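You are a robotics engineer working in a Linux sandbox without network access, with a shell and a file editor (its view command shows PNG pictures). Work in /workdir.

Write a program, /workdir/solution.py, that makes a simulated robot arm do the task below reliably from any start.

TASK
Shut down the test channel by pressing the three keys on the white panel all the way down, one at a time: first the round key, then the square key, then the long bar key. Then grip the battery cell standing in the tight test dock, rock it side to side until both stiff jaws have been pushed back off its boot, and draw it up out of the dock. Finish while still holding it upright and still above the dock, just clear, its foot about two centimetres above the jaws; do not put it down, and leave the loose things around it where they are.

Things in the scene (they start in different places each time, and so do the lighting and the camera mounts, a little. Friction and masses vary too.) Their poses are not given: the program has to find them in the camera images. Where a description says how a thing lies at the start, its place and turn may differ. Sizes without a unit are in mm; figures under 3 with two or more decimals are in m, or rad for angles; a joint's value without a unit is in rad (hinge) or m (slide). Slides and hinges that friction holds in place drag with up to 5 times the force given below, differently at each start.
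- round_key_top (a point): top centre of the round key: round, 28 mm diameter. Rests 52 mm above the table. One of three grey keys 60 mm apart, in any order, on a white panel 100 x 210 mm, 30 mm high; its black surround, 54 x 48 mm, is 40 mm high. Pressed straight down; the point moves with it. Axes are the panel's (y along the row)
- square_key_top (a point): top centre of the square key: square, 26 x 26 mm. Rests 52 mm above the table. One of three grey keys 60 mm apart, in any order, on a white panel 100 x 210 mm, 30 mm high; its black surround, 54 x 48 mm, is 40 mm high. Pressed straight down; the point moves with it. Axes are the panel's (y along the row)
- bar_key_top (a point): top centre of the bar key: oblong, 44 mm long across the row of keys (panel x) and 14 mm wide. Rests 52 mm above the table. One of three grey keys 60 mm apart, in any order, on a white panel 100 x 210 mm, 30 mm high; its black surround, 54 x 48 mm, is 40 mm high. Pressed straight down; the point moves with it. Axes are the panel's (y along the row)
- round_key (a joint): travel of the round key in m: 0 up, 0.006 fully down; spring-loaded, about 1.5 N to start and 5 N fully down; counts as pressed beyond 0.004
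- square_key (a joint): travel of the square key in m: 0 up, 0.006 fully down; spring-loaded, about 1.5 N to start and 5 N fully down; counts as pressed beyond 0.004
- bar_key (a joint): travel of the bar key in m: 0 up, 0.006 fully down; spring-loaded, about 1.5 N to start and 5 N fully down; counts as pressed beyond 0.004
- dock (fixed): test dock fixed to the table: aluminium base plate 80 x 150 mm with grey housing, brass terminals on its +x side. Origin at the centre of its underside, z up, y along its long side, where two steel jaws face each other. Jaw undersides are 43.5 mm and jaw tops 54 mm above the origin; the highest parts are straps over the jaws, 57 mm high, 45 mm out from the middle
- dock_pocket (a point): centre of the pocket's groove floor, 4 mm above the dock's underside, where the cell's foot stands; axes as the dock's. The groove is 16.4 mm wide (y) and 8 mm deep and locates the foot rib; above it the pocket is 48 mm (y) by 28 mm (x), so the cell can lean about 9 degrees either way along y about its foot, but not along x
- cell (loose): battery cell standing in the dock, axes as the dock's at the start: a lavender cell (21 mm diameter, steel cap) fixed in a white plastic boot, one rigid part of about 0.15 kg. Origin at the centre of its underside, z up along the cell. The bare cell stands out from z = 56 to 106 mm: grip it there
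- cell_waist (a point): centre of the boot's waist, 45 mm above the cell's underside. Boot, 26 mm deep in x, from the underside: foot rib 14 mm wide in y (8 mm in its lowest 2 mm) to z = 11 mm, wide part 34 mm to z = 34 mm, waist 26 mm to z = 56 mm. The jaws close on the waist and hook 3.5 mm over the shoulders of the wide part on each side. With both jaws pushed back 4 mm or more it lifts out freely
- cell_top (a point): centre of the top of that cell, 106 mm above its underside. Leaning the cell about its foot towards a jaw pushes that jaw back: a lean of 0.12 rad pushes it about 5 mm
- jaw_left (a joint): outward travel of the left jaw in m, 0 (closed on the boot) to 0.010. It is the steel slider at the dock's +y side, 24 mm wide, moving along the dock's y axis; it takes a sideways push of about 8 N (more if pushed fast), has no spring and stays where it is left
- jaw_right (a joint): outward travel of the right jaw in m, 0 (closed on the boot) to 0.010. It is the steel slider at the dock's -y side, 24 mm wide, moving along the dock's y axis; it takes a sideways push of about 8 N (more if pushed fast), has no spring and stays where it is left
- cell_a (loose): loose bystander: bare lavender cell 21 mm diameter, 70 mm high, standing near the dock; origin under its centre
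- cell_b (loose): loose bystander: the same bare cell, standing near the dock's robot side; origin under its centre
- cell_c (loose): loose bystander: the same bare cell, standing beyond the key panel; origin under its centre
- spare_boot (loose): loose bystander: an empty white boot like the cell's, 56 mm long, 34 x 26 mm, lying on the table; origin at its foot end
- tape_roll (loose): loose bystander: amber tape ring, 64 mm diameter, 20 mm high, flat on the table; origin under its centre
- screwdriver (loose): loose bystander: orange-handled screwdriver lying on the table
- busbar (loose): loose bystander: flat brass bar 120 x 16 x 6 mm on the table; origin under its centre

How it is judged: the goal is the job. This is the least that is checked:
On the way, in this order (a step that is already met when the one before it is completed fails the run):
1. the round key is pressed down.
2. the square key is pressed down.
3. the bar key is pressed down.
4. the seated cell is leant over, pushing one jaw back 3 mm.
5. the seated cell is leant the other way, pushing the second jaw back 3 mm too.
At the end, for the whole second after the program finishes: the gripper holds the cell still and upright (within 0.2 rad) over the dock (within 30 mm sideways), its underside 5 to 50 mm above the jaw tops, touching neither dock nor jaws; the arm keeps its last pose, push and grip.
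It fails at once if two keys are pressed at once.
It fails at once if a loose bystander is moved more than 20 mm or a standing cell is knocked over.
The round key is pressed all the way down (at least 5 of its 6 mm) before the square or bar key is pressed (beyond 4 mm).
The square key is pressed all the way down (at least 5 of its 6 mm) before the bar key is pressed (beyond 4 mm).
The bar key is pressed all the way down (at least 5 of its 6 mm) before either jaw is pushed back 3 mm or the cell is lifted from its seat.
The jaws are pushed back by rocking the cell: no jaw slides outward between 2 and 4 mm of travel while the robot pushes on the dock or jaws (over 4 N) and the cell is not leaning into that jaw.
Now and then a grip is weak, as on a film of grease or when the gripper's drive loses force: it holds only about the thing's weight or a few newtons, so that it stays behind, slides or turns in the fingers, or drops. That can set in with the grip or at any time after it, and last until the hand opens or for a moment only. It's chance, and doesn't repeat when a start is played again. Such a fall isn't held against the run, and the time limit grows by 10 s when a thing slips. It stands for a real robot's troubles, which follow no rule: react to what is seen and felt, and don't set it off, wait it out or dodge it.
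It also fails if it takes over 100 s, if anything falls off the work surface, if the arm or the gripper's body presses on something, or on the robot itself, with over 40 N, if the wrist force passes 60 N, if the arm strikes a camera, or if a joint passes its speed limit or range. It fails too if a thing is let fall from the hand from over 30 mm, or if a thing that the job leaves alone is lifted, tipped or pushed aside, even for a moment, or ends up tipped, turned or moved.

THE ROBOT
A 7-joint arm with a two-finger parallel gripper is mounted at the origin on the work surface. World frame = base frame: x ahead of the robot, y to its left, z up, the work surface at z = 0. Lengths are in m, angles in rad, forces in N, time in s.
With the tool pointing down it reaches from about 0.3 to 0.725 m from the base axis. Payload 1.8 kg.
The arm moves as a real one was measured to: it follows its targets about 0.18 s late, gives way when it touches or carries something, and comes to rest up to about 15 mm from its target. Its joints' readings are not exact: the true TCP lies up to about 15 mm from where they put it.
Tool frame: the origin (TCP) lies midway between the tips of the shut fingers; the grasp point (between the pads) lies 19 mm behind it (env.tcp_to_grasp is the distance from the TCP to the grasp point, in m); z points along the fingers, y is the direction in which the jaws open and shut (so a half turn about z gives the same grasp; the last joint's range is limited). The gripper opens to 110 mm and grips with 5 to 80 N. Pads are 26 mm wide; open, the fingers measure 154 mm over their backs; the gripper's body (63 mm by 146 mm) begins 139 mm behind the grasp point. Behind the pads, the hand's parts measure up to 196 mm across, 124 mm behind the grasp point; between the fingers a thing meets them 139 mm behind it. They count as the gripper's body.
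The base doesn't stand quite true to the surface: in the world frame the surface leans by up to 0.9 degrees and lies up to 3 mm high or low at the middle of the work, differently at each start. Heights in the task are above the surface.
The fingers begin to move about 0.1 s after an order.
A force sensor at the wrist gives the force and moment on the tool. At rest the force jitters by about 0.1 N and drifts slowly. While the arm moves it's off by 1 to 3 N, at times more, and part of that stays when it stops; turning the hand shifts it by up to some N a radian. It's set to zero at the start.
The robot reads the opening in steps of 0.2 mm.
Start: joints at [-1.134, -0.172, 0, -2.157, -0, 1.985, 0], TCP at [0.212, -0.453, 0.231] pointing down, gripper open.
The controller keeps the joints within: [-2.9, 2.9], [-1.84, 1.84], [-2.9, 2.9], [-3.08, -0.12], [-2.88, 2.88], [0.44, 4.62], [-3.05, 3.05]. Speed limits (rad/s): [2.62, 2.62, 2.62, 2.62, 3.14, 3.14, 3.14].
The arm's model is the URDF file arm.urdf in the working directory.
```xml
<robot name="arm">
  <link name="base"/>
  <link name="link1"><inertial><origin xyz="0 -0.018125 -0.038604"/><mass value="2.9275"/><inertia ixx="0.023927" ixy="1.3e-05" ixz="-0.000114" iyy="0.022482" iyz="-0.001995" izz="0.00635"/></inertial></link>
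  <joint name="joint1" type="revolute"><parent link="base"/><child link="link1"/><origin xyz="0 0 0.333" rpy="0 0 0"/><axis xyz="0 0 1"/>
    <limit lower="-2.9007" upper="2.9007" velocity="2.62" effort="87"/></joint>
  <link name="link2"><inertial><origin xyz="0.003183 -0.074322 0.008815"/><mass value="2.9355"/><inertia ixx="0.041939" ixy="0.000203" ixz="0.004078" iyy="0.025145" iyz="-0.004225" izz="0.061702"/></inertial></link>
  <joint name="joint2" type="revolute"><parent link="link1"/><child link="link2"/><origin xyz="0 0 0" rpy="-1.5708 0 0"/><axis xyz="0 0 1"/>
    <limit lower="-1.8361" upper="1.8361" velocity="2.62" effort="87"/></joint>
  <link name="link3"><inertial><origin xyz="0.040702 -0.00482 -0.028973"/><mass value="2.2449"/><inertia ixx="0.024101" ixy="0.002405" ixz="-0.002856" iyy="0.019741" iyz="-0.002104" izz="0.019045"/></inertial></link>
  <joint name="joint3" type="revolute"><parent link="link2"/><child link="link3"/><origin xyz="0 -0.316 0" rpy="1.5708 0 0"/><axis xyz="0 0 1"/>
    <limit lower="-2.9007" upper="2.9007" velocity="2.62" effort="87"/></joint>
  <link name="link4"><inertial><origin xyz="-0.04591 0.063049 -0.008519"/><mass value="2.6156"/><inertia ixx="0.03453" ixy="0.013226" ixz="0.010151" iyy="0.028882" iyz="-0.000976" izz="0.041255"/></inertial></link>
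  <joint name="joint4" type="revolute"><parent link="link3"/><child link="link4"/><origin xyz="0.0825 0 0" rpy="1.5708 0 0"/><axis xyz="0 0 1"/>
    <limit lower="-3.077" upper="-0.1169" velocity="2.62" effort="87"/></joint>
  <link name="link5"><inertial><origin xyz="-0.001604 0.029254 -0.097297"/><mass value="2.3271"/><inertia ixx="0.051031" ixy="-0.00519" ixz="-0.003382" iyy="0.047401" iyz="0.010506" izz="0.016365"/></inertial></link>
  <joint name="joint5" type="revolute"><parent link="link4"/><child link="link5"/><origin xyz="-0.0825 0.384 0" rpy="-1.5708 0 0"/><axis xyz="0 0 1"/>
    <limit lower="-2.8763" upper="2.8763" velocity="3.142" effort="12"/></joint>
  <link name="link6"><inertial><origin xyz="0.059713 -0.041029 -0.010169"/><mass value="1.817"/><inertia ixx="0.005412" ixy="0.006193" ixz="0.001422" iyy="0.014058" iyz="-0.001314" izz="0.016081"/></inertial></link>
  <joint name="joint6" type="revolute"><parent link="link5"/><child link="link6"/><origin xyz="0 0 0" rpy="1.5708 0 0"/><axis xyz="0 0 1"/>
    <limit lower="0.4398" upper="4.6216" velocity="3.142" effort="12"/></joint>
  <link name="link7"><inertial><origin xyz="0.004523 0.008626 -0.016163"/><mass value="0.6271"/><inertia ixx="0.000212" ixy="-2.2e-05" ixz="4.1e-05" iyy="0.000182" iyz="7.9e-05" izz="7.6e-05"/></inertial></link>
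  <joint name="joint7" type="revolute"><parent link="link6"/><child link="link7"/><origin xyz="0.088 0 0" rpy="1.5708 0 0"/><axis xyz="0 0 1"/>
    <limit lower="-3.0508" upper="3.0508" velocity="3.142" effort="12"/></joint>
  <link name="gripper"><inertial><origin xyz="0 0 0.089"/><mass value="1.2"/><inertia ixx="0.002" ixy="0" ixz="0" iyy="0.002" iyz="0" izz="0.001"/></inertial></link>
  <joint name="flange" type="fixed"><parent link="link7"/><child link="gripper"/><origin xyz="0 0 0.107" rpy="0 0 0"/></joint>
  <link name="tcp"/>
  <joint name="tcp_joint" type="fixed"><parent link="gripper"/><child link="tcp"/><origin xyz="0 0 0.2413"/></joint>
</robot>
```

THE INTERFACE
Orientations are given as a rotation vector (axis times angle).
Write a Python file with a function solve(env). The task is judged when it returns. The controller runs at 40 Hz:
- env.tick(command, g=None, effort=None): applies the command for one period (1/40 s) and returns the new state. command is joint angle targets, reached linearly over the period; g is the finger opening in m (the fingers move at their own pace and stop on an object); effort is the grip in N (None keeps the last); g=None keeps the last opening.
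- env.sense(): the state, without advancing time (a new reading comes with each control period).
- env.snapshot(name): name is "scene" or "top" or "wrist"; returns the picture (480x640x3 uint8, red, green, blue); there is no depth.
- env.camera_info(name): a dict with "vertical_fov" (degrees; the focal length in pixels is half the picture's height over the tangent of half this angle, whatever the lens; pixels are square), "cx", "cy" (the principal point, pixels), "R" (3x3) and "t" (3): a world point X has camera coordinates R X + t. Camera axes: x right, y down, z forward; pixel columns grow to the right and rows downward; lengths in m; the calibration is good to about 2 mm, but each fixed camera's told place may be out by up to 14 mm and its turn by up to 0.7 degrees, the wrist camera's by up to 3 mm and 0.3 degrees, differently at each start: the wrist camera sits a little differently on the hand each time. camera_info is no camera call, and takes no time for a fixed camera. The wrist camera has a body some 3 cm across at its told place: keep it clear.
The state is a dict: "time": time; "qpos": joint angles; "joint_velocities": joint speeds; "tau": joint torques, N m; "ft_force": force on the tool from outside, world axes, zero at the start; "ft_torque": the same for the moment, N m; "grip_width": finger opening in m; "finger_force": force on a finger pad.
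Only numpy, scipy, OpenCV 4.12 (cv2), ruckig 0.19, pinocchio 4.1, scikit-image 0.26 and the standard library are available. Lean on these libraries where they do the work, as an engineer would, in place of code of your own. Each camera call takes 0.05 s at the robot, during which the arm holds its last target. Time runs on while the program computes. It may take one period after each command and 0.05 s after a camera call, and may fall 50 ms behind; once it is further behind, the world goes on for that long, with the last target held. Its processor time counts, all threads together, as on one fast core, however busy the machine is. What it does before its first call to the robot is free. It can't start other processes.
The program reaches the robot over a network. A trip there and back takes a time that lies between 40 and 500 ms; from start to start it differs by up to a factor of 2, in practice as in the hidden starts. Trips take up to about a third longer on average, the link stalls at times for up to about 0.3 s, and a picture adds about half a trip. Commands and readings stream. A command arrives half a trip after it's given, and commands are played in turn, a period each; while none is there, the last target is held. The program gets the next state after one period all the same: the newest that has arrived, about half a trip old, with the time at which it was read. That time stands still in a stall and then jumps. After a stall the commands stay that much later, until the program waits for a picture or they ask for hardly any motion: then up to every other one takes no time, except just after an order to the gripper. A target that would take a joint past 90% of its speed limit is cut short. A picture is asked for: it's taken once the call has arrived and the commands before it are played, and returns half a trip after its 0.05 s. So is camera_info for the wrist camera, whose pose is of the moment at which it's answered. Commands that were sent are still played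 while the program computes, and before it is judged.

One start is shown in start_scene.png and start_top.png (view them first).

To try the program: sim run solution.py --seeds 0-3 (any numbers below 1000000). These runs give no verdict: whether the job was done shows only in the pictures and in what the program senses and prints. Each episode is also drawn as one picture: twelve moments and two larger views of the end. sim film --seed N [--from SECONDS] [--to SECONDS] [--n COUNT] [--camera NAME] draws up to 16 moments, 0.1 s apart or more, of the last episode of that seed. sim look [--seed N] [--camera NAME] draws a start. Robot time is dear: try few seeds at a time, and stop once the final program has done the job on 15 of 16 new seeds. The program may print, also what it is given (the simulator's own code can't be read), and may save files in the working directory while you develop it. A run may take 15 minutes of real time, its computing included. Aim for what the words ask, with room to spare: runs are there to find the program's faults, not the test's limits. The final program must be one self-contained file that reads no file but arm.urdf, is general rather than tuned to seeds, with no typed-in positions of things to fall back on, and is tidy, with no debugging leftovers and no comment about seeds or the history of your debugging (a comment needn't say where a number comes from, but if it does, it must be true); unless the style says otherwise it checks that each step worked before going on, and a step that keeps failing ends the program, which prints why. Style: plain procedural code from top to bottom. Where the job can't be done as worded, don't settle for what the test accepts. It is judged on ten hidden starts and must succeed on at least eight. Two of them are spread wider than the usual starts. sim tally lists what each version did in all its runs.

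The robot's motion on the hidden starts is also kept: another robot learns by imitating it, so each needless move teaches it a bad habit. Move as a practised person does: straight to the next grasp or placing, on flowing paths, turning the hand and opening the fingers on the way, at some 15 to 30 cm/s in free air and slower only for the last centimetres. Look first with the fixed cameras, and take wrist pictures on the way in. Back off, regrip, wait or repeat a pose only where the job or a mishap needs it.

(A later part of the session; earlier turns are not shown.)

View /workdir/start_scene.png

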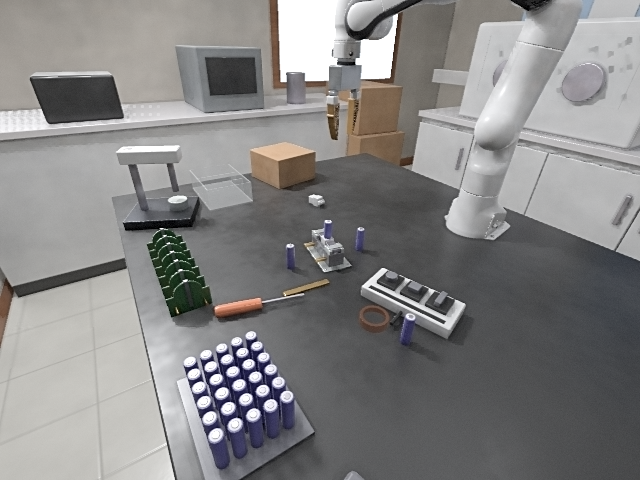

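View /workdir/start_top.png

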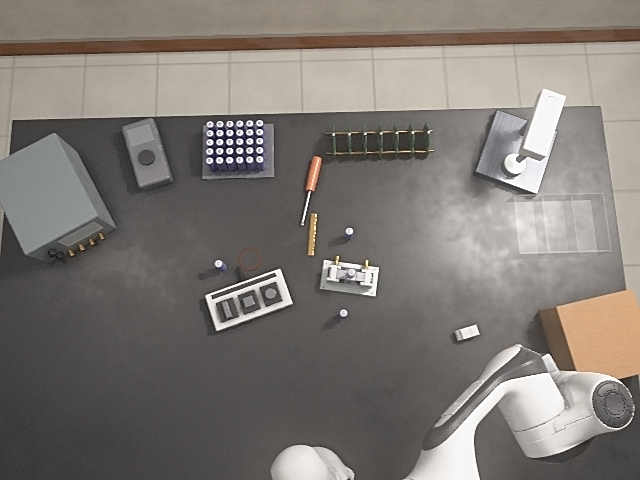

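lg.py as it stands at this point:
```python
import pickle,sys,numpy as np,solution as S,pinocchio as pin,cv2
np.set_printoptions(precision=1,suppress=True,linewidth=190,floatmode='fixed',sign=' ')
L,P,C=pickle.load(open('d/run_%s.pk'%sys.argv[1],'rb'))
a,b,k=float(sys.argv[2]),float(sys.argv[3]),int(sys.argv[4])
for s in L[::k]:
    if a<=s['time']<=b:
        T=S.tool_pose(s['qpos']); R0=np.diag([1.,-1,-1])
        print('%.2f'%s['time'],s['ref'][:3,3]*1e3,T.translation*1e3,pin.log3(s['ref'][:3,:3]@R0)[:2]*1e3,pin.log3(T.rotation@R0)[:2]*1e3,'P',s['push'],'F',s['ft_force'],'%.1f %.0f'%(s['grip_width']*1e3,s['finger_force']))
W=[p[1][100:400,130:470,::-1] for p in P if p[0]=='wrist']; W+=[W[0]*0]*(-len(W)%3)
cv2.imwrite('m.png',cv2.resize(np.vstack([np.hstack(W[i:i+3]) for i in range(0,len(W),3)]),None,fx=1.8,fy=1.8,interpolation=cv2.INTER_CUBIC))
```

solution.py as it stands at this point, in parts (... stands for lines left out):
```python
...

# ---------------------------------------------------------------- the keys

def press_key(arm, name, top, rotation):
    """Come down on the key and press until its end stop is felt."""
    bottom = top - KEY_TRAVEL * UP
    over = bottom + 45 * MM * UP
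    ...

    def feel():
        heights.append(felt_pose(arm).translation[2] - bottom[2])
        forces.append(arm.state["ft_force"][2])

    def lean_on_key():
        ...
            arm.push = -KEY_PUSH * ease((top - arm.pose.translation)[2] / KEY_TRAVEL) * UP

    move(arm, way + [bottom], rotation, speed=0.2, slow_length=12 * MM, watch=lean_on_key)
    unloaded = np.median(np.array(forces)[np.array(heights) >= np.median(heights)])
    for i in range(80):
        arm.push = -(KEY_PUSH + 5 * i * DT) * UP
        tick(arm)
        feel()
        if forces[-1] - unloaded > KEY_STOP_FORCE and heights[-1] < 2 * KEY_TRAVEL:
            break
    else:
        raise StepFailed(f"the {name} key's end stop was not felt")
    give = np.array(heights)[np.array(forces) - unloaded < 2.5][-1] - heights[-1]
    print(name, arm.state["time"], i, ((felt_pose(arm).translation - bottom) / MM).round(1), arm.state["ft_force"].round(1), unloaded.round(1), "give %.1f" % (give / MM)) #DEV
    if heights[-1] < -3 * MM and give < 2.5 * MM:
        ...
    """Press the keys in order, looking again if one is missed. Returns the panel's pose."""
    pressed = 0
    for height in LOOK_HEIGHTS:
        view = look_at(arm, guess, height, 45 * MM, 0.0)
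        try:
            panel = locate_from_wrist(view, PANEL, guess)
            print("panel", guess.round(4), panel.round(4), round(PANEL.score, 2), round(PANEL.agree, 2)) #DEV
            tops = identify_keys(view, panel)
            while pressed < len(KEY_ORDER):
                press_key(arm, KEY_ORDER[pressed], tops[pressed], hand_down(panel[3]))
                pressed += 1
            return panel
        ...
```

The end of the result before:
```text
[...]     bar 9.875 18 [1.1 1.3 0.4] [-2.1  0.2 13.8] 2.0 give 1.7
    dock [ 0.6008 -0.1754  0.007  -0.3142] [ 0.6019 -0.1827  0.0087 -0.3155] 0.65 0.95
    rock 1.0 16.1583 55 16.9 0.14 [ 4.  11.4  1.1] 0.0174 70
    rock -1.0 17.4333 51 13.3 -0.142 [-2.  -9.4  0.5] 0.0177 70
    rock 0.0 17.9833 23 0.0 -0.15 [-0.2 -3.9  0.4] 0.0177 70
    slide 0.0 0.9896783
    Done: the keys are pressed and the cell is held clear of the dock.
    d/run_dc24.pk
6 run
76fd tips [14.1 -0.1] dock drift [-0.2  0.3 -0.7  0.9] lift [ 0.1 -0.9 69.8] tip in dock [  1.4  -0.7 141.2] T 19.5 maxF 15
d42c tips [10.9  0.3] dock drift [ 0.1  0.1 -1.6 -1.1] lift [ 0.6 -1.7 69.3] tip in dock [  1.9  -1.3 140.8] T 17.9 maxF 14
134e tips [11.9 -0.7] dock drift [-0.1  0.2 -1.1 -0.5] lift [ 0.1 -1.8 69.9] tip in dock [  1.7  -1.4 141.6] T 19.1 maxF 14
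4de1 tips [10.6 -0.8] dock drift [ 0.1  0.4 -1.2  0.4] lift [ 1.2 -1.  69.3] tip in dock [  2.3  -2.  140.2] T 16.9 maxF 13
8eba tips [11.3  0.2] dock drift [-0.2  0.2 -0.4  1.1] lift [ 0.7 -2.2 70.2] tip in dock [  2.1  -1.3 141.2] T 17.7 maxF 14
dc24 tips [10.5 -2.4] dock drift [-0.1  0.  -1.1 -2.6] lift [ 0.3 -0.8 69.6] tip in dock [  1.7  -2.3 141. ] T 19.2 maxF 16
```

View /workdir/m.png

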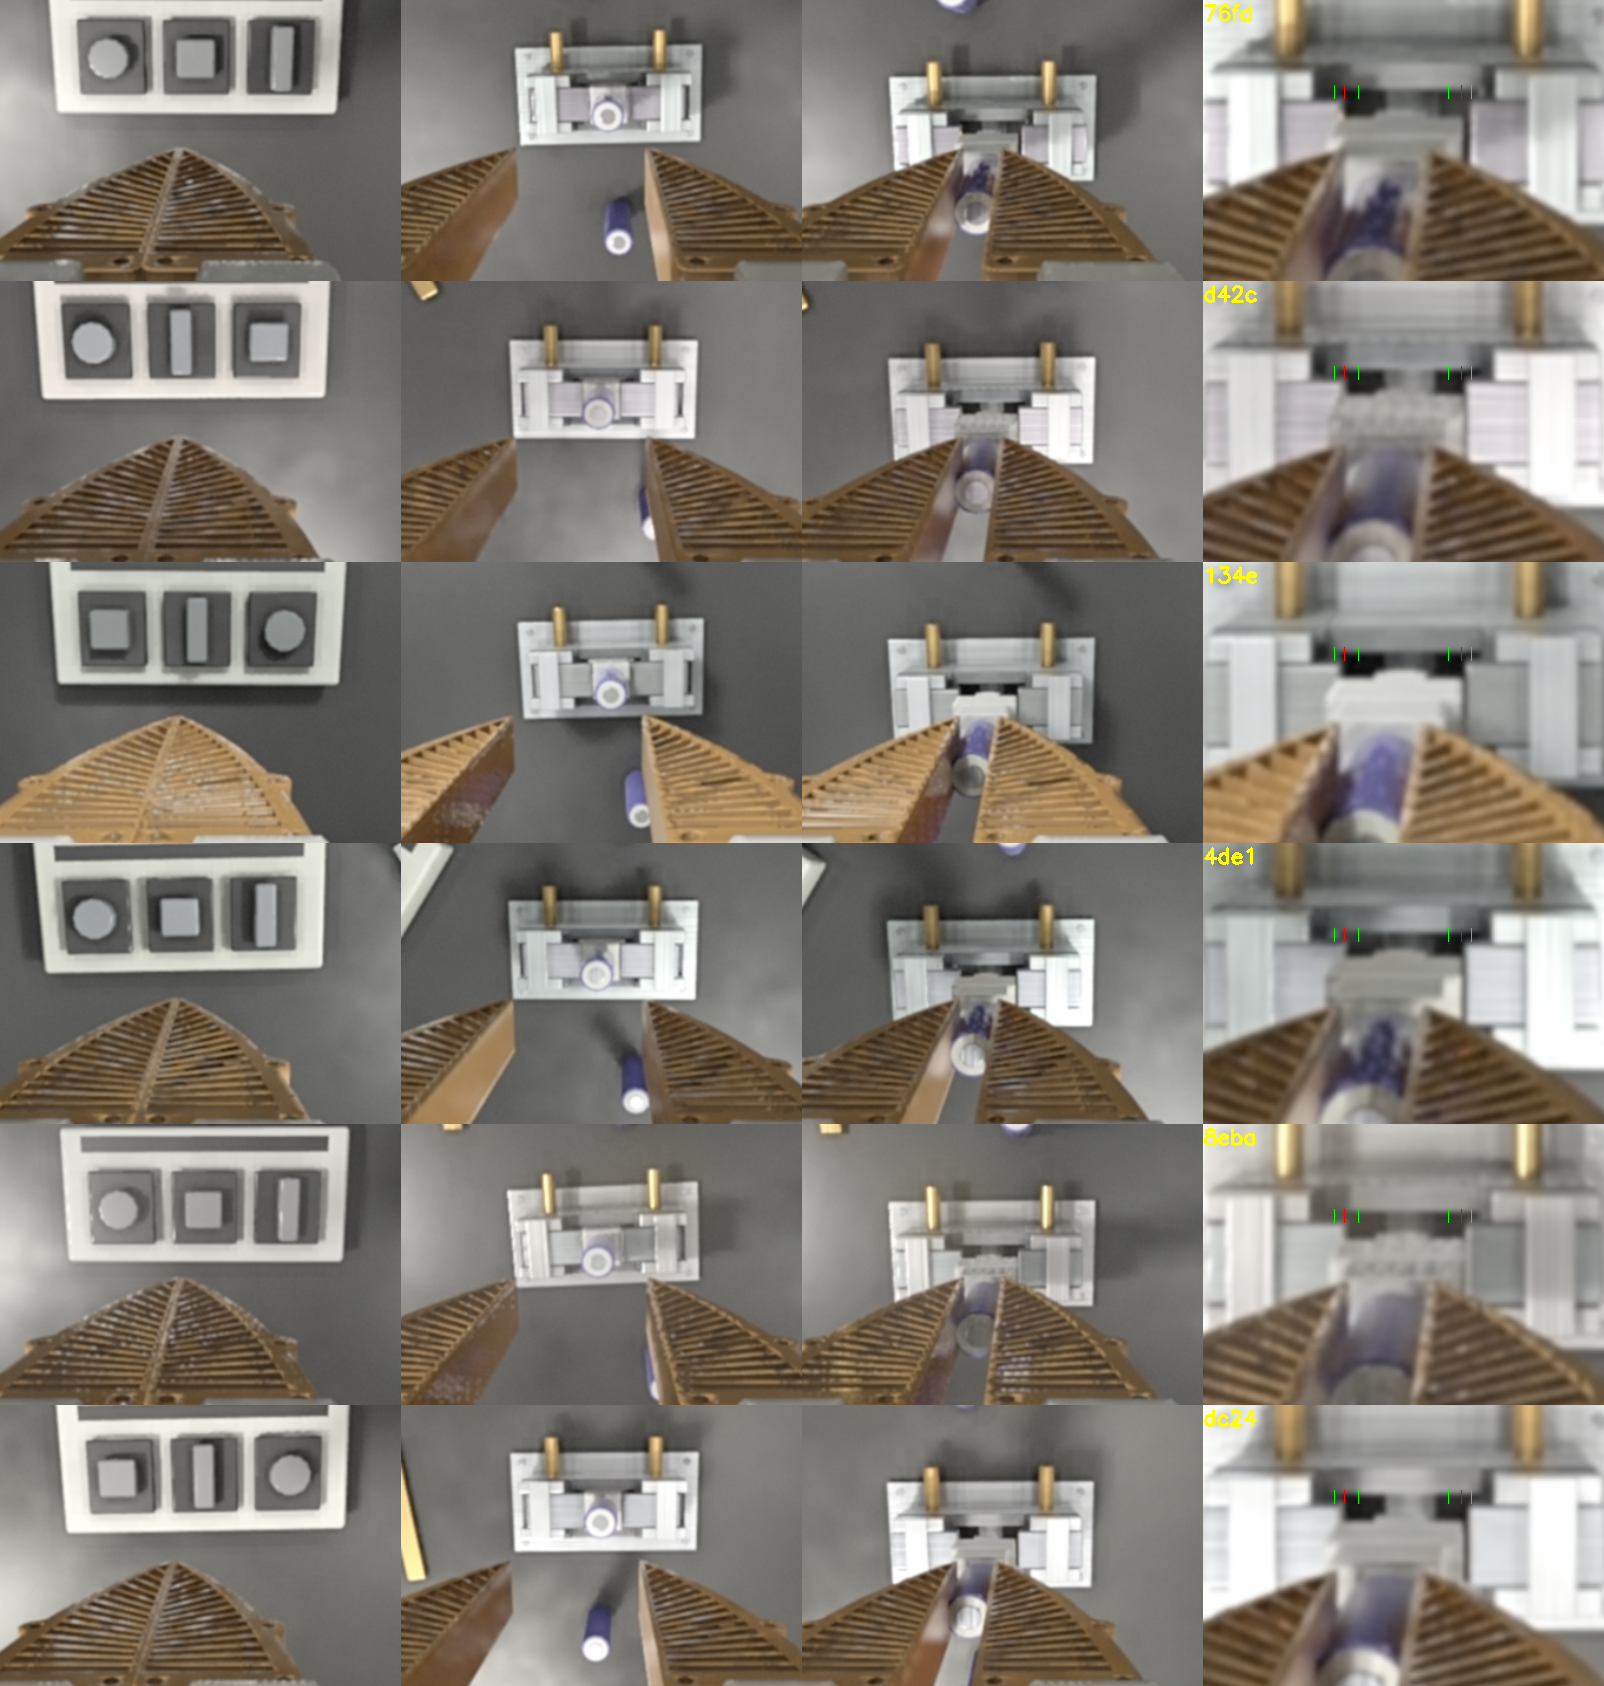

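```bash
cd /workdir; python3 - <<'E'
s=open('solution.py').read()
s=s.replace('''    unloaded = np.median(np.array(forces)[np.array(heights) >= np.median(heights)])
''','').replace("def press_key(arm, name, top, rotation):\n    \"\"\"Come down on the key and press until its end stop is felt.\"\"\"","def press_key(arm, name, top, rotation, unloaded):\n    \"\"\"Come down on the key and press until its end stop is felt. `unloaded` is the sensor's idle reading.\"\"\"")
s=s.replace('forces.append(arm.state["ft_force"][2])','forces.append(arm.state["ft_force"][2] - unloaded)').replace("forces[-1] - unloaded >","forces[-1] >")
s=s.replace("give = np.array(heights)[np.array(forces) - unloaded < 2.5][-1] - heights[-1]","first_touch = next((h for h, f in zip(heights[::-1], forces[::-1]) if f < 2.5), np.inf)\n    give = first_touch - heights[-1]")
s=s.replace("45 * MM, 0.0)\n",'45 * MM, 0.0)\n        unloaded = arm.state["ft_force"][2]\n').replace("tops[pressed], hand_down(panel[3]))","tops[pressed], hand_down(panel[3]), unloaded)")
open('solution.py','w').write(s)
E
cat > inj.txt <<'E'

_t=_Env.tick; F=SimpleNamespace(z0=None,n=0,over=False)
def _tick(s,q,g=None,e=None):
    import sys
    arm=sys._getframe(1).f_locals['arm']; fake=False; z=arm.pose.translation[2]
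    if e==GRIP_FORCE and F.z0 is None: F.z0=z
    if F.z0 is not None and g>0: F.over=True
    if F.z0 is not None and not F.over:
        if MODE=='weak' and z>F.z0+.03: e=5.
        if MODE=='behind' and F.z0+.004<z<F.z0+.055: g=.024; fake=True
        if MODE in('slide','drop') and z>F.z0+.068:
            F.n+=1
            if F.n<=(3 if MODE=='slide' else 14): g=.0215 if MODE=='slide' else .023
            fake=F.n<30
    st=_t(s,q,g,e)
    if fake: st=dict(st,finger_force=70.,grip_width=.0174)
    return st
_Env.tick=_tick
if MODE=='snag':
    _r=rock
    def rock(arm,foot,middle,sides,lean):
        F.n+=1
        return _r(arm,foot,middle,sides[:1] if F.n==1 else sides,lean)
E
i=11; for m in weak behind slide drop snag; do (cat solution.py wrap.txt; echo "MODE='$m'"; cat inj.txt) > inj_$m.py; echo == $m; sim run inj_$m.py --seeds $i | grep -v "^1 run"; i=$((i+1)); done
```

```bash
cd /workdir; cat > tm.py <<'E'
import solution as S,pickle,glob,cv2,numpy as np,pinocchio as pin
info=pickle.load(open(glob.glob('d/start_*')[0],'rb'))['top'][0]
R=[]
for f in sorted(glob.glob('tops/*.png')):
    im=cv2.imread(f)[...,::-1].copy(); v=S.make_view(im,info,S.camera_pose(info)); row=[]
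    for th in (S.PANEL,S.DOCK):
        a=(np.array([.5,0,0]),.42,np.radians(np.arange(-90,91,12)),.006)
        p=S.search(v,th,*a); s1=th.score
        m=np.zeros(im.shape[:2],'u1'); cv2.circle(m,tuple(S.project(v,p[:3]+[0,0,.03]).astype(int).tolist()),52 if th is S.PANEL else 40,1,-1)
        v2=S.make_view(cv2.inpaint(im,m,3,cv2.INPAINT_TELEA),info,S.camera_pose(info))
        try: S.search(v2,th,*a)
        except S.StepFailed: pass
        row+=[s1,th.score,s1-th.score,np.hypot(*p[:2])]
    R.append(row)
R=np.array(R); np.set_printoptions(precision=2,suppress=True); print(R.min(0),np.median(R,0),R.max(0),sep='\n')
E
python3 tm.py
```

```text
== weak
seed 11: ran (24.39 s, 1.0 s of it while the program computed)
  peaks (forces smoothed over 0.04 s; joint_speed as a share of its limit): {'wrist_N': 13.75, 'joint_speed': 0.32}
  printed:
    panel [0.4587 0.1343 0.     0.0524] [ 4.853e-01  1.319e-01 -1.000e-04  5.070e-02] 0.84 0.92
    keys (0, 2, 1) 1.159
    round 5.9667 9 [1.4 1.4 0.2] [-0.5 -0.2 12. ] 0.3 give 5.9
    square 7.6417 8 [-0.4 -1.6 -0.3] [-0.3 -0.9 12.7] 0.3 give 5.2
    bar 9.075 10 [ 1.   1.3 -0. ] [-1.   0.2 12.3] 0.3 give 7.3
    dock [ 4.746e-01 -2.410e-01 -1.000e-04 -4.189e-01] [ 0.4716 -0.2496  0.0049 -0.4271] 0.54 0.93
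    rock 1.0 14.7333 41 12.2 0.141 [4.7 8.4 0.9] 0.0174 70
    rock -1.0 16.2167 59 15.8 -0.141 [-4.1 -9.9  1.8] 0.0174 70
    rock 0.0 16.7667 23 0.0 -0.162 [-1.2 -4.2  0.6] 0.0174 70
    Trouble: the cell slipped on the way up
    slide 0.001 0.97492963
    slide 0.0005 0.9595834
    Done: the keys are pressed and the cell is held clear of the dock.
    d/run_4416.pk
seed 11 drawn, picture: /workdir/pics/film_14_11.png
== behind
seed 12: ran (22.69 s, 0.54 s of it while the program computed)
  peaks (forces smoothed over 0.04 s; joint_speed as a share of its limit): {'wrist_N': 11.89, 'joint_speed': 0.3}
  printed:
    panel [0.6141 0.2023 0.     0.2094] [0.6233 0.1898 0.008  0.2066] 0.82 0.93
    keys (1, 2, 0) 1.152
    round 6.125 10 [-0.2  1.3 -2.7] [-0.3 -0.6  8.9] 0.3 give 4.3
    square 7.6167 11 [ 0.3 -0.6 -3.4] [-0.3 -0.7 11.4] 0.3 give 4.2
    bar 9.35 10 [ 0.3  1.  -2.4] [-1.2  0.3 12.9] 0.3 give 4.9
    dock [ 0.5974 -0.0317  0.008  -0.2618] [ 0.597  -0.0362  0.0128 -0.2928] 0.54 0.9
    rock 1.0 14.3583 41 12.6 0.141 [1.2 7.7 2. ] 0.0174 70
    rock -1.0 15.7 52 13.4 -0.14 [-2.7 -8.9  1.2] 0.0174 70
    rock 0.0 16.2333 23 0.0 -0.138 [-1.7 -0.7  4.9] 0.0174 70
    Trouble: the cell slipped on the way up
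    slide 0.0 0.9693451
    Done: the keys are pressed and the cell is held clear of the dock.
    d/run_2e78.pk
seed 12 drawn, picture: /workdir/pics/film_15_12.png
== slide
seed 13: ran (19.91 s, 0.53 s of it while the program computed)
  peaks (forces smoothed over 0.04 s; joint_speed as a share of its limit): {'wrist_N': 15.16, 'joint_speed': 0.31}
  printed:
    panel [ 0.5614  0.0823  0.     -0.5236] [ 0.5569  0.0651  0.0072 -0.5284] 0.82 0.94
    keys (1, 2, 0) 1.14
    round 5.7167 10 [ 0.3  1.6 -2. ] [-0.1  0.1 11.5] 0.0 give 7.8
    square 7.2083 11 [-1.6 -0.5 -1.6] [ 0.  -0.7  9.7] 0.0 give 6.1
    bar 9.0 13 [ 0.5  1.3 -2.1] [0.2 0.7 9.9] 0.0 give 6.6
    dock [ 0.6416 -0.2385  0.0072 -0.2094] [ 0.6391 -0.2433  0.0102 -0.2184] 0.63 0.94
    rock 1.0 14.6667 52 16.8 0.142 [ 3.6 10.7 -0.1] 0.0174 70
    rock -1.0 15.9583 52 14.0 -0.141 [-1.2 -6.2  1.9] 0.0174 70
    rock 0.0 16.5333 23 0.0 -0.162 [-1.2 -6.7  0.9] 0.0174 70
    slide 0.0005 0.9625304
    Done: the keys are pressed and the cell is held clear of the dock.
    d/run_df46.pk
seed 13 drawn, picture: /workdir/pics/film_16_13.png
== drop
seed 14: ran (29.77 s, 0.5 s of it while the program computed)
  peaks (forces smoothed over 0.04 s; joint_speed as a share of its limit): {'wrist_N': 16.38, 'joint_speed': 0.27}
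  printed:
    panel [0.6045 0.1346 0.     0.2094] [0.6183 0.1158 0.0056 0.1945] 0.82 0.94
    keys (0, 1, 2) 1.169
    round 6.025 11 [ 0.9  1.5 -0.8] [-0.1  0.   9.8] 0.1 give 5.6
    square 7.525 10 [ 0.9 -0.4 -1.2] [-0.2 -0.5  8.3] 0.1 give 5.3
    bar 9.0417 13 [ 1.3 -0.5 -1.8] [-0.6 -0.8 12.7] 0.1 give 5.8
    dock [ 0.5625 -0.2269  0.0056  0.3142] [ 0.5544 -0.2319  0.0093  0.32  ] 0.45 0.9
    rock 1.0 14.9917 42 12.8 0.141 [-2.6  8.8  0.9] 0.0174 70
    rock -1.0 16.775 71 19.9 -0.141 [  3.4 -12.2   2.7] 0.0174 70
    rock 0.0 17.325 23 0.0 -0.176 [  4.5 -14.8   2.2] 0.0174 70
    slide 0.032 0.62253755
    Trouble: the cell slipped on the way up
    slide 0.044 0.24274093
    Trouble: no firm grip on the cell
    Trouble: no firm grip on the cell
    Trouble: no firm grip on the cell
    Trouble: no firm grip on the cell
    Trouble: no firm grip on the cell
    Stopped: the cell could not be drawn out of the dock
    d/run_309d.pk
seed 14 drawn, picture: /workdir/pics/film_17_14.png
== snag
seed 15: ran (24.85 s, 0.64 s of it while the program computed)
  peaks (forces smoothed over 0.04 s; joint_speed as a share of its limit): {'wrist_N': 37.99, 'joint_speed': 0.29}
  printed:
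    panel [0.5854 0.2146 0.     0.6283] [0.597  0.206  0.0064 0.628 ] 0.84 1.0
    keys (0, 1, 2) 1.148
    round 6.35 13 [ 0.5  1.6 -1.6] [-1.   0.3 10. ] 0.3 give 7.3
    square 8.0833 18 [ 1.  -0.4 -1.2] [-1.  -0.   8.7] 0.3 give 5.7
    bar 9.775 18 [ 1.4 -0.4 -1.2] [-1.9 -1.4 14.2] 0.3 give 7.0
    dock [ 0.4313 -0.2176  0.0064  0.3142] [ 0.4263 -0.2245  0.0041  0.3308] 0.52 0.91
    rock 1.0 16.2 44 13.8 0.141 [-3.7  8.5  1. ] 0.0174 70
    rock 0.0 16.7833 23 0.0 0.131 [-1.2 -0.5  0.2] 0.0174 70
    Trouble: the cell caught on the way up
    rock 1.0 19.5 46 14.2 0.156 [-3.6  8.3  0.2] 0.0174 70
    rock -1.0 21.0167 61 15.8 -0.156 [  1.7 -10.4   3.2] 0.0174 70
    rock 0.0 21.6333 24 0.0 -0.153 [ 0.4 -1.1 -0.5] 0.0174 70
    slide 0.0 0.98742586
    Done: the keys are pressed and the cell is held clear of the dock.
    d/run_3776.pk
seed 15 drawn, picture: /workdir/pics/film_18_15.png
```

```text
[0.48 0.28 0.16 0.46 0.55 0.35 0.09 0.43]
[0.72 0.34 0.38 0.6  0.67 0.43 0.24 0.59]
[0.9  0.39 0.59 0.69 0.74 0.53 0.34 0.73]
```

View /workdir/pics/film_17_14.png

```bash
cd /workdir; sim film --seed 14 --from 18 --to 21.5 --n 16 --camera wrist; python3 lg.py 309d 18 23 4;echo; python3 lg.py 3776 16.8 19 3; python3 lg.py 4416 17 23 6
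```

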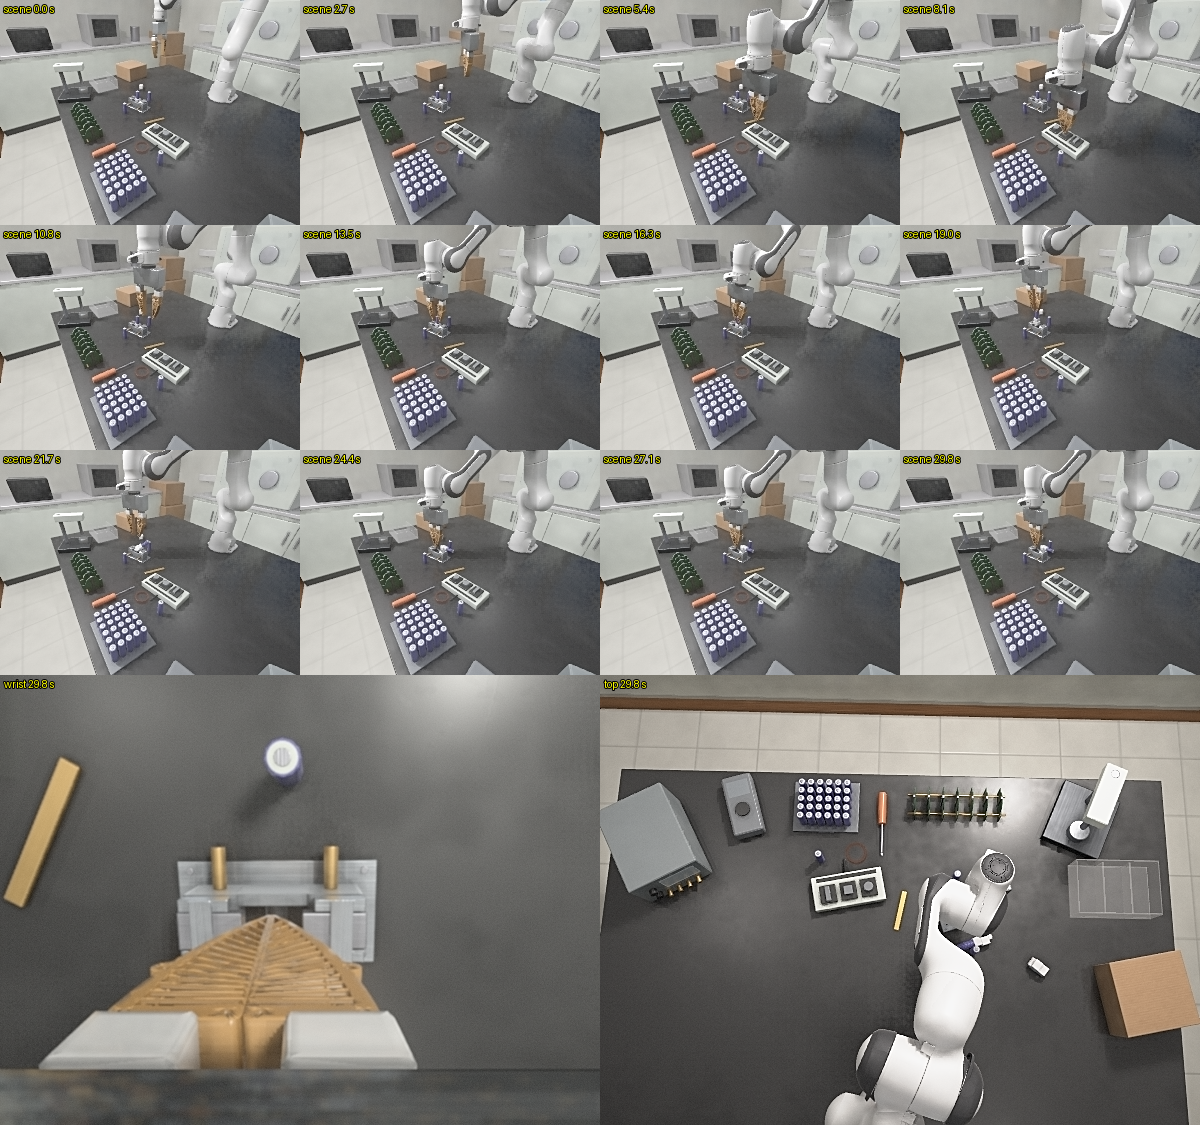

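```text
picture: /workdir/pics/part_0_14.png
18.04 [ 555.1 -230.8  131.5] [ 554.8 -232.1   83.3] [-0.0  0.0] [-7.5 -2.1] P [ 0.0  0.0  0.0] F [ 0.5  0.7 -3.0] 17.4 70
18.15 [ 555.3 -230.6  141.2] [ 555.2 -232.3   91.4] [-0.0  0.0] [-7.3 -1.6] P [ 0.0  0.0  0.0] F [ 0.5  0.2 -2.2] 17.4 70
18.24 [ 555.3 -230.5  148.0] [ 555.8 -232.6  100.7] [-0.0  0.0] [-7.8 -2.3] P [ 0.0  0.0  0.0] F [ 0.1  0.6 -2.2] 17.4 70
18.34 [ 555.4 -230.4  150.0] [ 555.8 -232.7  111.2] [-0.0  0.0] [-7.9 -2.2] P [ 0.0  0.0  0.0] F [-0.2 -0.4 -2.1] 17.4 70
18.42 [ 555.4 -230.4  150.0] [ 555.8 -232.7  119.1] [-0.0  0.0] [-8.0 -2.3] P [ 0.0  0.0  0.0] F [-0.5 -0.6 -1.8] 17.4 70
19.27 [ 555.4 -230.4  149.9] [ 556.3 -232.8  152.4] [-0.0  0.0] [-8.4 -3.1] P [ 0.0  0.0  0.0] F [ 0.1  0.3 -0.0] 23.1 0
19.37 [ 555.3 -230.5  147.8] [ 556.3 -232.8  152.5] [-0.0  0.0] [-8.4 -3.2] P [ 0.0  0.0  0.0] F [ 0.1  0.4  0.1] 23.1 0
19.48 [ 555.3 -230.6  142.4] [ 556.3 -232.8  152.5] [-0.0  0.0] [-8.4 -3.2] P [ 0.0  0.0  0.0] F [ 0.1  0.5  0.2] 23.1 0
19.57 [ 555.2 -230.7  136.4] [ 556.2 -232.8  152.4] [-0.0  0.0] [-8.2 -2.8] P [ 0.0  0.0  0.0] F [-0.0  0.4 -0.1] 23.1 0
19.68 [ 555.1 -230.8  130.4] [ 555.9 -232.6  152.0] [-0.0  0.0] [-7.5 -1.8] P [ 0.0  0.0  0.0] F [-0.1  1.0  1.6] 11.8 1
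19.76 [ 555.0 -230.9  124.8] [ 555.9 -232.2  150.9] [-0.0  0.0] [-6.9 -1.7] P [ 0.0  0.0  0.0] F [-0.6  1.7  7.9] 2.2 6
19.84 [ 555.0 -230.9  123.6] [ 557.3 -231.8  150.7] [-0.0  0.0] [-7.9 -5.1] P [ 0.0  0.0  0.0] F [-1.2  2.0  9.0] 0.4 6
20.52 [ 555.0 -231.0  123.7] [ 562.4 -230.7  150.2] [-0.0  0.0] [-12.0 -19.9] P [ 0.0  0.0  0.0] F [-1.6  3.0 14.6] 0.4 8
20.66 [ 555.0 -231.0  125.9] [ 562.4 -230.7  150.2] [-0.0  0.0] [-12.0 -19.9] P [ 0.0  0.0  0.0] F [-1.5  3.0 14.5] 0.4 8
20.76 [ 554.8 -231.3  132.7] [ 562.4 -230.7  150.2] [-0.0  0.0] [-12.0 -19.9] P [ 0.0  0.0  0.0] F [-1.6  2.9 14.6] 0.4 8
20.84 [ 554.6 -231.6  141.4] [ 562.4 -230.7  150.2] [-0.0  0.0] [-12.0 -19.9] P [ 0.0  0.0  0.0] F [-1.7  2.8 14.7] 0.4 8
20.93 [ 554.4 -231.8  148.1] [ 562.4 -230.7  150.3] [-0.0  0.0] [-12.1 -20.0] P [ 0.0  0.0  0.0] F [-1.6  2.7 14.1] 0.4 8
21.05 [ 554.4 -231.9  150.1] [ 562.5 -230.8  151.1] [-0.0  0.0] [-12.6 -20.8] P [ 0.0  0.0  0.0] F [-0.5  1.3  7.8] 0.4 6
21.16 [ 554.4 -231.9  150.2] [ 560.4 -229.9  151.9] [-0.0  0.0] [ -9.8 -16.2] P [ 0.0  0.0  0.0] F [-0.8  0.6  2.0] 0.4 2
21.25 [ 554.4 -231.9  150.2] [ 557.9 -229.2  151.8] [-0.0  0.0] [-5.9 -9.7] P [ 0.0  0.0  0.0] F [-0.3  0.7  1.1] 0.4 1
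21.33 [ 554.4 -231.9  150.2] [ 555.9 -228.8  151.4] [-0.0  0.0] [-2.9 -4.8] P [ 0.0  0.0  0.0] F [-0.0  0.2  1.2] 0.4 1
21.46 [ 554.4 -231.9  150.1] [ 554.8 -228.8  151.2] [-0.0  0.0] [-1.3 -2.2] P [ 0.0  0.0  0.0] F [ 0.2  0.6  1.3] 0.4 1
21.54 [ 554.4 -231.9  148.0] [ 555.1 -229.0  151.5] [-0.0  0.0] [-1.7 -2.8] P [ 0.0  0.0  0.0] F [ 0.4 -0.1  0.0] 5.2 0
21.66 [ 554.4 -231.9  140.8] [ 555.0 -229.3  151.5] [-0.0  0.0] [-1.7 -2.9] P [ 0.0  0.0  0.0] F [ 0.3  0.3 -0.2] 36.6 0
21.75 [ 554.4 -231.9  131.0] [ 554.9 -229.6  151.5] [-0.0  0.0] [-1.7 -2.9] P [ 0.0  0.0  0.0] F [ 0.6  0.4  0.2] 41.2 0
21.85 [ 554.4 -231.9  121.0] [ 554.8 -229.7  151.5] [-0.0  0.0] [-1.7 -2.9] P [ 0.0  0.0  0.0] F [ 0.4  0.1  0.2] 41.9 0
21.93 [ 554.4 -231.9  111.0] [ 554.7 -229.7  151.0] [-0.0  0.0] [-1.3 -2.1] P [ 0.0  0.0  0.0] F [ 0.5  0.2  0.8] 42.1 0
22.05 [ 554.4 -231.9  101.0] [ 555.0 -229.8  143.5] [-0.0  0.0] [-0.8 -1.5] P [ 0.0  0.0  0.0] F [-0.1 -0.1  0.6] 42.1 0
22.16 [ 554.4 -231.9   91.0] [ 555.3 -229.9  131.4] [-0.0  0.0] [-0.6 -1.2] P [ 0.0  0.0  0.0] F [ 0.0 -0.2 -0.6] 42.1 0
22.23 [ 554.4 -231.9   82.2] [ 555.4 -229.9  123.7] [-0.0  0.0] [-0.3 -0.8] P [ 0.0  0.0  0.0] F [-0.4  0.6  0.1] 42.1 0
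22.31 [ 554.4 -231.9   77.9] [ 555.4 -229.9  114.3] [-0.0  0.0] [ 0.1 -0.3] P [ 0.0  0.0  0.0] F [ 0.0 -0.2 -0.2] 42.1 0
22.41 [ 554.4 -231.9   77.3] [ 555.5 -229.9  103.8] [-0.0  0.0] [ 0.3 -0.1] P [ 0.0  0.0  0.0] F [-0.1  0.6  0.6] 42.1 0
22.56 [ 554.4 -231.9   77.3] [ 555.7 -230.0   89.1] [-0.0  0.0] [ 0.3 -0.4] P [ 0.0  0.0  0.0] F [ 1.0  0.5 -0.5] 42.1 0
22.66 [ 554.4 -231.9   77.3] [ 555.9 -230.1   81.6] [-0.0  0.0] [-0.3 -1.4] P [ 0.0  0.0  0.0] F [ 0.7  0.3 -1.0] 42.1 0
22.76 [ 554.4 -231.9   77.3] [ 556.3 -230.2   79.1] [-0.0  0.0] [-1.1 -2.8] P [ 0.0  0.0  0.0] F [ 0.4  0.3 -0.6] 42.1 0
22.84 [ 554.4 -231.9   77.3] [ 556.5 -230.3   79.1] [-0.0  0.0] [-1.5 -3.3] P [ 0.0  0.0  0.0] F [ 0.3  0.4  0.2] 42.1 0

16.83 [ 426.3 -224.5   72.2] [ 429.7 -232.2   74.0] [-0.0  0.0] [ 71.2   8.1] P [ 0.0 -0.0  0.0] F [-1.7 -1.2  3.2] 17.4 70
16.86 [ 426.3 -224.5   73.4] [ 429.4 -231.4   74.1] [-0.0  0.0] [ 60.4   6.7] P [ 0.0 -0.0  0.0] F [-1.2 -1.1  1.1] 17.4 70
16.93 [ 426.4 -224.6   77.3] [ 428.9 -229.1   74.3] [-0.0  0.0] [ 29.7   2.2] P [ 0.0 -0.0  0.0] F [-2.7 -0.3  2.0] 17.4 70
17.06 [ 426.5 -224.7   83.8] [ 428.4 -227.0   74.3] [-0.0  0.0] [ 2.2 -2.5] P [ 0.0 -0.0  0.0] F [-1.7  0.8  2.2] 17.4 70
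17.13 [ 426.5 -224.9   91.3] [ 428.4 -226.8   74.4] [-0.0  0.0] [ 0.2 -3.3] P [ 0.0 -0.0  0.0] F [-1.3 -0.4  0.2] 17.4 70
17.21 [ 426.6 -225.0   98.8] [ 428.5 -226.8   74.5] [-0.0  0.0] [ 0.1 -3.5] P [ 0.0 -0.0  0.0] F [-1.4 -0.5 -2.0] 17.4 70
17.25 [ 426.7 -225.1  106.3] [ 428.6 -226.8   74.9] [-0.0  0.0] [-0.4 -4.0] P [ 0.0 -0.0  0.0] F [-1.8 -0.4 -2.5] 17.4 70
17.31 [ 426.8 -225.3  113.8] [ 428.3 -226.6   76.4] [-0.0  0.0] [-0.3 -4.0] P [ 0.0 -0.0  0.0] F [-1.6 -0.4 -2.9] 17.4 70
17.43 [ 426.9 -225.4  121.3] [ 426.8 -225.5   80.6] [-0.0  0.0] [ 0.3 -1.9] P [ 0.0 -0.0  0.0] F [  3.0  -4.4 -17.2] 17.4 70
17.51 [ 426.9 -225.5  125.0] [ 426.8 -225.6   80.6] [-0.0  0.0] [-0.0 -1.7] P [ 0.0 -0.0  0.0] F [  2.5  -3.4 -18.3] 17.4 70
17.58 [ 426.9 -225.5  124.8] [ 426.7 -225.5   80.8] [-0.0  0.0] [ 0.5 -1.1] P [ 0.0 -0.0  0.0] F [  4.2  -4.1 -24.4] 17.4 70
17.65 [ 426.9 -225.4  122.8] [ 426.6 -225.5   80.9] [-0.0  0.0] [ 1.0 -0.3] P [ 0.0 -0.0  0.0] F [  5.2  -4.3 -29.8] 17.4 70
17.71 [ 426.8 -225.3  117.8] [ 426.5 -225.5   81.1] [-0.0  0.0] [ 1.7  0.6] P [ 0.0 -0.0  0.0] F [  5.6  -4.7 -33.6] 17.4 70
17.80 [ 426.7 -225.2  110.8] [ 426.4 -225.4   81.2] [-0.0  0.0] [ 3.8  3.4] P [ 0.0 -0.0  0.0] F [  6.6  -5.2 -37.7] 17.4 70
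17.87 [ 426.7 -225.1  103.4] [ 426.5 -225.5   80.8] [-0.0  0.0] [ 5.5  6.0] P [ 0.0 -0.0  0.0] F [  4.6  -4.2 -27.7] 17.4 70
17.94 [ 426.6 -224.9   95.9] [ 426.6 -225.6   80.9] [-0.0  0.0] [ 7.0  8.0] P [ 0.0 -0.0  0.0] F [  5.4  -4.5 -30.5] 17.4 70
18.02 [ 426.5 -224.8   88.4] [ 426.5 -225.5   80.7] [-0.0  0.0] [ 7.3  8.5] P [ 0.0 -0.0  0.0] F [  4.9  -4.3 -23.8] 17.4 70
18.08 [ 426.4 -224.7   81.1] [ 426.8 -225.7   80.4] [-0.0  0.0] [ 6.9  8.0] P [ 0.0 -0.0  0.0] F [  2.5  -3.7 -15.6] 17.4 70
18.18 [ 426.4 -224.6   75.4] [ 426.9 -225.8   80.3] [-0.0  0.0] [ 6.6  7.6] P [ 0.0 -0.0  0.0] F [  1.1  -3.3 -12.4] 17.4 70
18.25 [ 426.3 -224.5   72.7] [ 427.0 -225.8   80.1] [-0.0  0.0] [ 6.2  7.2] P [ 0.0 -0.0  0.0] F [ 0.1 -2.9 -8.2] 17.4 70
18.32 [ 426.3 -224.5   72.1] [ 427.2 -225.9   79.9] [-0.0  0.0] [ 5.4  6.1] P [ 0.0 -0.0  0.0] F [-0.8 -1.8 -2.2] 17.4 70
18.40 [ 426.3 -224.6   72.1] [ 427.5 -226.0   79.5] [ 0.8  0.1] [ 4.3  4.6] P [ 0.0 -0.0  0.0] F [-0.3 -0.5 -1.1] 17.4 70
18.47 [ 426.5 -225.1   72.1] [ 427.4 -225.9   78.2] [ 9.9  1.7] [ 2.9  2.7] P [ 0.0 -0.0  0.0] F [-0.4 -0.3 -0.8] 17.4 70
18.54 [ 427.0 -226.5   72.1] [ 427.4 -225.8   76.0] [ 32.2   5.4] [ 0.8  0.0] P [ 0.0 -0.0  0.0] F [-0.4 -0.5 -2.0] 17.4 70
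18.63 [ 427.7 -228.5   72.0] [ 427.5 -225.9   74.4] [ 64.8  10.8] [-1.4 -2.8] P [ 0.3 -0.9  0.0] F [-1.7  0.7  1.4] 17.4 70
18.71 [ 428.4 -230.6   71.8] [ 427.7 -225.9   74.4] [ 100.3   16.8] [-1.7 -3.3] P [ 0.7 -2.1  0.0] F [-0.9 -0.4  0.5] 17.4 70
18.78 [ 429.1 -232.4   71.6] [ 427.7 -225.9   74.4] [ 130.2   21.7] [-1.7 -3.2] P [ 1.2 -3.4  0.0] F [-1.4 -0.1  2.4] 17.4 70
18.85 [ 429.4 -233.5   71.4] [ 427.6 -226.2   74.4] [ 148.1   24.7] [ 0.2 -2.0] P [ 1.6 -4.7  0.0] F [-1.5  1.3  0.7] 17.4 70
18.91 [ 429.5 -233.8   71.3] [ 427.7 -226.9   74.4] [ 153.5   25.6] [ 10.8   0.9] P [ 2.0 -6.0  0.0] F [-1.1  2.1  0.9] 17.4 70
17.08 [ 471.9 -249.4   87.1] [ 474.0 -248.5   75.5] [ 0.0  0.0] [-14.5  -1.9] P [ 0.0  0.0  0.0] F [-0.2 -0.9  2.2] 17.4 70
17.24 [ 472.2 -249.2  102.1] [ 473.6 -249.3   75.6] [ 0.0  0.0] [-5.1 -4.6] P [ 0.0  0.0  0.0] F [ 0.6 -0.1 -0.5] 17.4 70
17.39 [ 472.5 -249.0  117.1] [ 473.6 -249.6   78.1] [ 0.0  0.0] [-5.5 -6.0] P [ 0.0  0.0  0.0] F [-0.1 -0.5 -2.9] 17.4 70
17.54 [ 472.9 -248.8  132.1] [ 473.4 -249.6   90.3] [ 0.0  0.0] [-5.3 -4.9] P [ 0.0  0.0  0.0] F [ 1.0  0.2 -1.9] 17.4 70
17.68 [ 473.1 -248.7  141.6] [ 473.7 -249.8  104.0] [ 0.0  0.0] [-5.3 -4.4] P [ 0.0  0.0  0.0] F [ 0.7 -0.8 -1.6] 19.6 5
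17.84 [ 473.0 -248.7  139.4] [ 474.0 -250.0  121.2] [ 0.0  0.0] [-5.5 -4.7] P [ 0.0  0.0  0.0] F [ 0.5 -0.3 -1.4] 19.6 5
18.00 [ 472.8 -248.8  130.9] [ 474.3 -250.2  136.9] [ 0.0  0.0] [-5.7 -5.0] P [ 0.0  0.0  0.0] F [ 0.1 -0.8 -1.4] 19.6 5
18.15 [ 472.6 -248.9  122.0] [ 473.3 -249.7  141.3] [ 0.0  0.0] [-4.8 -1.3] P [ 0.0  0.0  0.0] F [-0.0 -0.5 -2.0] 19.6 5
18.27 [ 472.4 -249.1  113.0] [ 472.7 -249.4  139.6] [ 0.0  0.0] [-4.0  1.6] P [ 0.0  0.0  0.0] F [ 0.3 -0.1 -0.7] 19.6 5
18.44 [ 472.2 -249.2  104.0] [ 472.1 -249.1  128.7] [ 0.0  0.0] [-3.5  3.0] P [ 0.0  0.0  0.0] F [ 0.1 -0.7 -2.4] 19.6 5
18.54 [ 472.0 -249.3   95.0] [ 471.7 -248.8  121.2] [ 0.0  0.0] [-3.2  4.0] P [ 0.0  0.0  0.0] F [ 0.3 -0.7 -1.0] 19.6 5
18.74 [ 471.8 -249.4   86.0] [ 473.4 -249.6  110.2] [ 0.0  0.0] [-4.3 -0.6] P [ 0.0  0.0  0.0] F [ 1.0 -0.1  4.0] 19.6 5
18.88 [ 471.8 -249.5   83.7] [ 474.4 -250.2  108.2] [ 0.0  0.0] [-5.4 -4.7] P [ 0.0  0.0  0.0] F [ 0.9 -0.6  0.2] 17.4 70
19.89 [ 471.6 -249.6   83.0] [ 474.7 -250.2   82.7] [ 0.0  0.0] [-5.3 -5.0] P [ 0.0  0.0  0.0] F [ 1.4 -0.3 -1.6] 17.4 70
20.03 [ 471.6 -249.6   82.7] [ 474.7 -250.2   82.7] [ 0.0  0.0] [-5.3 -5.0] P [ 0.0  0.0  0.0] F [ 1.4 -0.4 -1.6] 17.4 70
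20.16 [ 471.6 -249.6   82.7] [ 474.6 -250.3   82.4] [ 0.0  0.0] [-5.3 -5.1] P [ 0.0  0.0  0.0] F [ 1.5 -0.2 -1.9] 17.4 70
20.31 [ 471.6 -249.6   82.6] [ 474.7 -250.3   82.4] [ 0.0  0.0] [-5.3 -5.2] P [ 0.0  0.0  0.0] F [ 1.3 -0.1 -1.8] 17.4 70
20.48 [ 471.6 -249.6   81.7] [ 474.5 -250.3   82.3] [ 0.0  0.0] [-5.3 -5.0] P [ 0.0  0.0  0.0] F [ 0.5 -0.2  0.3] 40.8 0
20.64 [ 471.6 -249.6   81.7] [ 474.4 -250.4   82.3] [ 0.0  0.0] [-5.3 -5.0] P [ 0.0  0.0  0.0] F [ 0.2 -0.1  0.3] 41.9 0
20.74 [ 471.6 -249.6   81.7] [ 474.3 -250.3   82.1] [ 0.0  0.0] [-5.2 -4.6] P [ 0.0  0.0  0.0] F [ 0.2  0.2  0.0] 42.1 0
20.93 [ 471.6 -249.6   81.7] [ 474.3 -250.3   82.1] [ 0.0  0.0] [-5.2 -4.6] P [ 0.0  0.0  0.0] F [ 0.1  0.1  0.5] 22.0 0
21.45 [ 471.6 -249.6   83.0] [ 474.2 -250.4   82.1] [ 0.0  0.0] [-5.1 -4.6] P [ 0.0  0.0  0.0] F [ 0.3  1.0  0.5] 17.2 70
21.57 [ 471.9 -249.4   93.4] [ 474.2 -250.4   82.2] [ 0.0  0.0] [-5.2 -4.6] P [ 0.0  0.0  0.0] F [ 0.6  0.8  0.3] 17.2 70
21.75 [ 472.2 -249.2  108.4] [ 474.4 -250.5   83.2] [ 0.0  0.0] [-5.5 -5.8] P [ 0.0  0.0  0.0] F [ 0.2  1.0 -2.0] 17.2 70
21.88 [ 472.6 -249.0  123.4] [ 473.7 -250.1   89.9] [ 0.0  0.0] [-5.7 -6.3] P [ 0.0  0.0  0.0] F [ 0.2  0.4 -2.4] 17.2 70
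22.02 [ 473.0 -248.7  137.9] [ 473.7 -250.2  103.3] [ 0.0  0.0] [-5.6 -5.8] P [ 0.0  0.0  0.0] F [-0.3  0.6 -1.9] 17.2 70
22.19 [ 473.2 -248.6  145.2] [ 474.0 -250.4  121.8] [ 0.0  0.0] [-5.7 -5.4] P [ 0.0  0.0  0.0] F [ 0.4 -0.5 -1.5] 17.2 70
22.29 [ 473.2 -248.6  145.5] [ 474.1 -250.5  131.9] [ 0.0  0.0] [-5.8 -5.4] P [ 0.0  0.0  0.0] F [ 0.3  0.3 -2.6] 17.2 70
```

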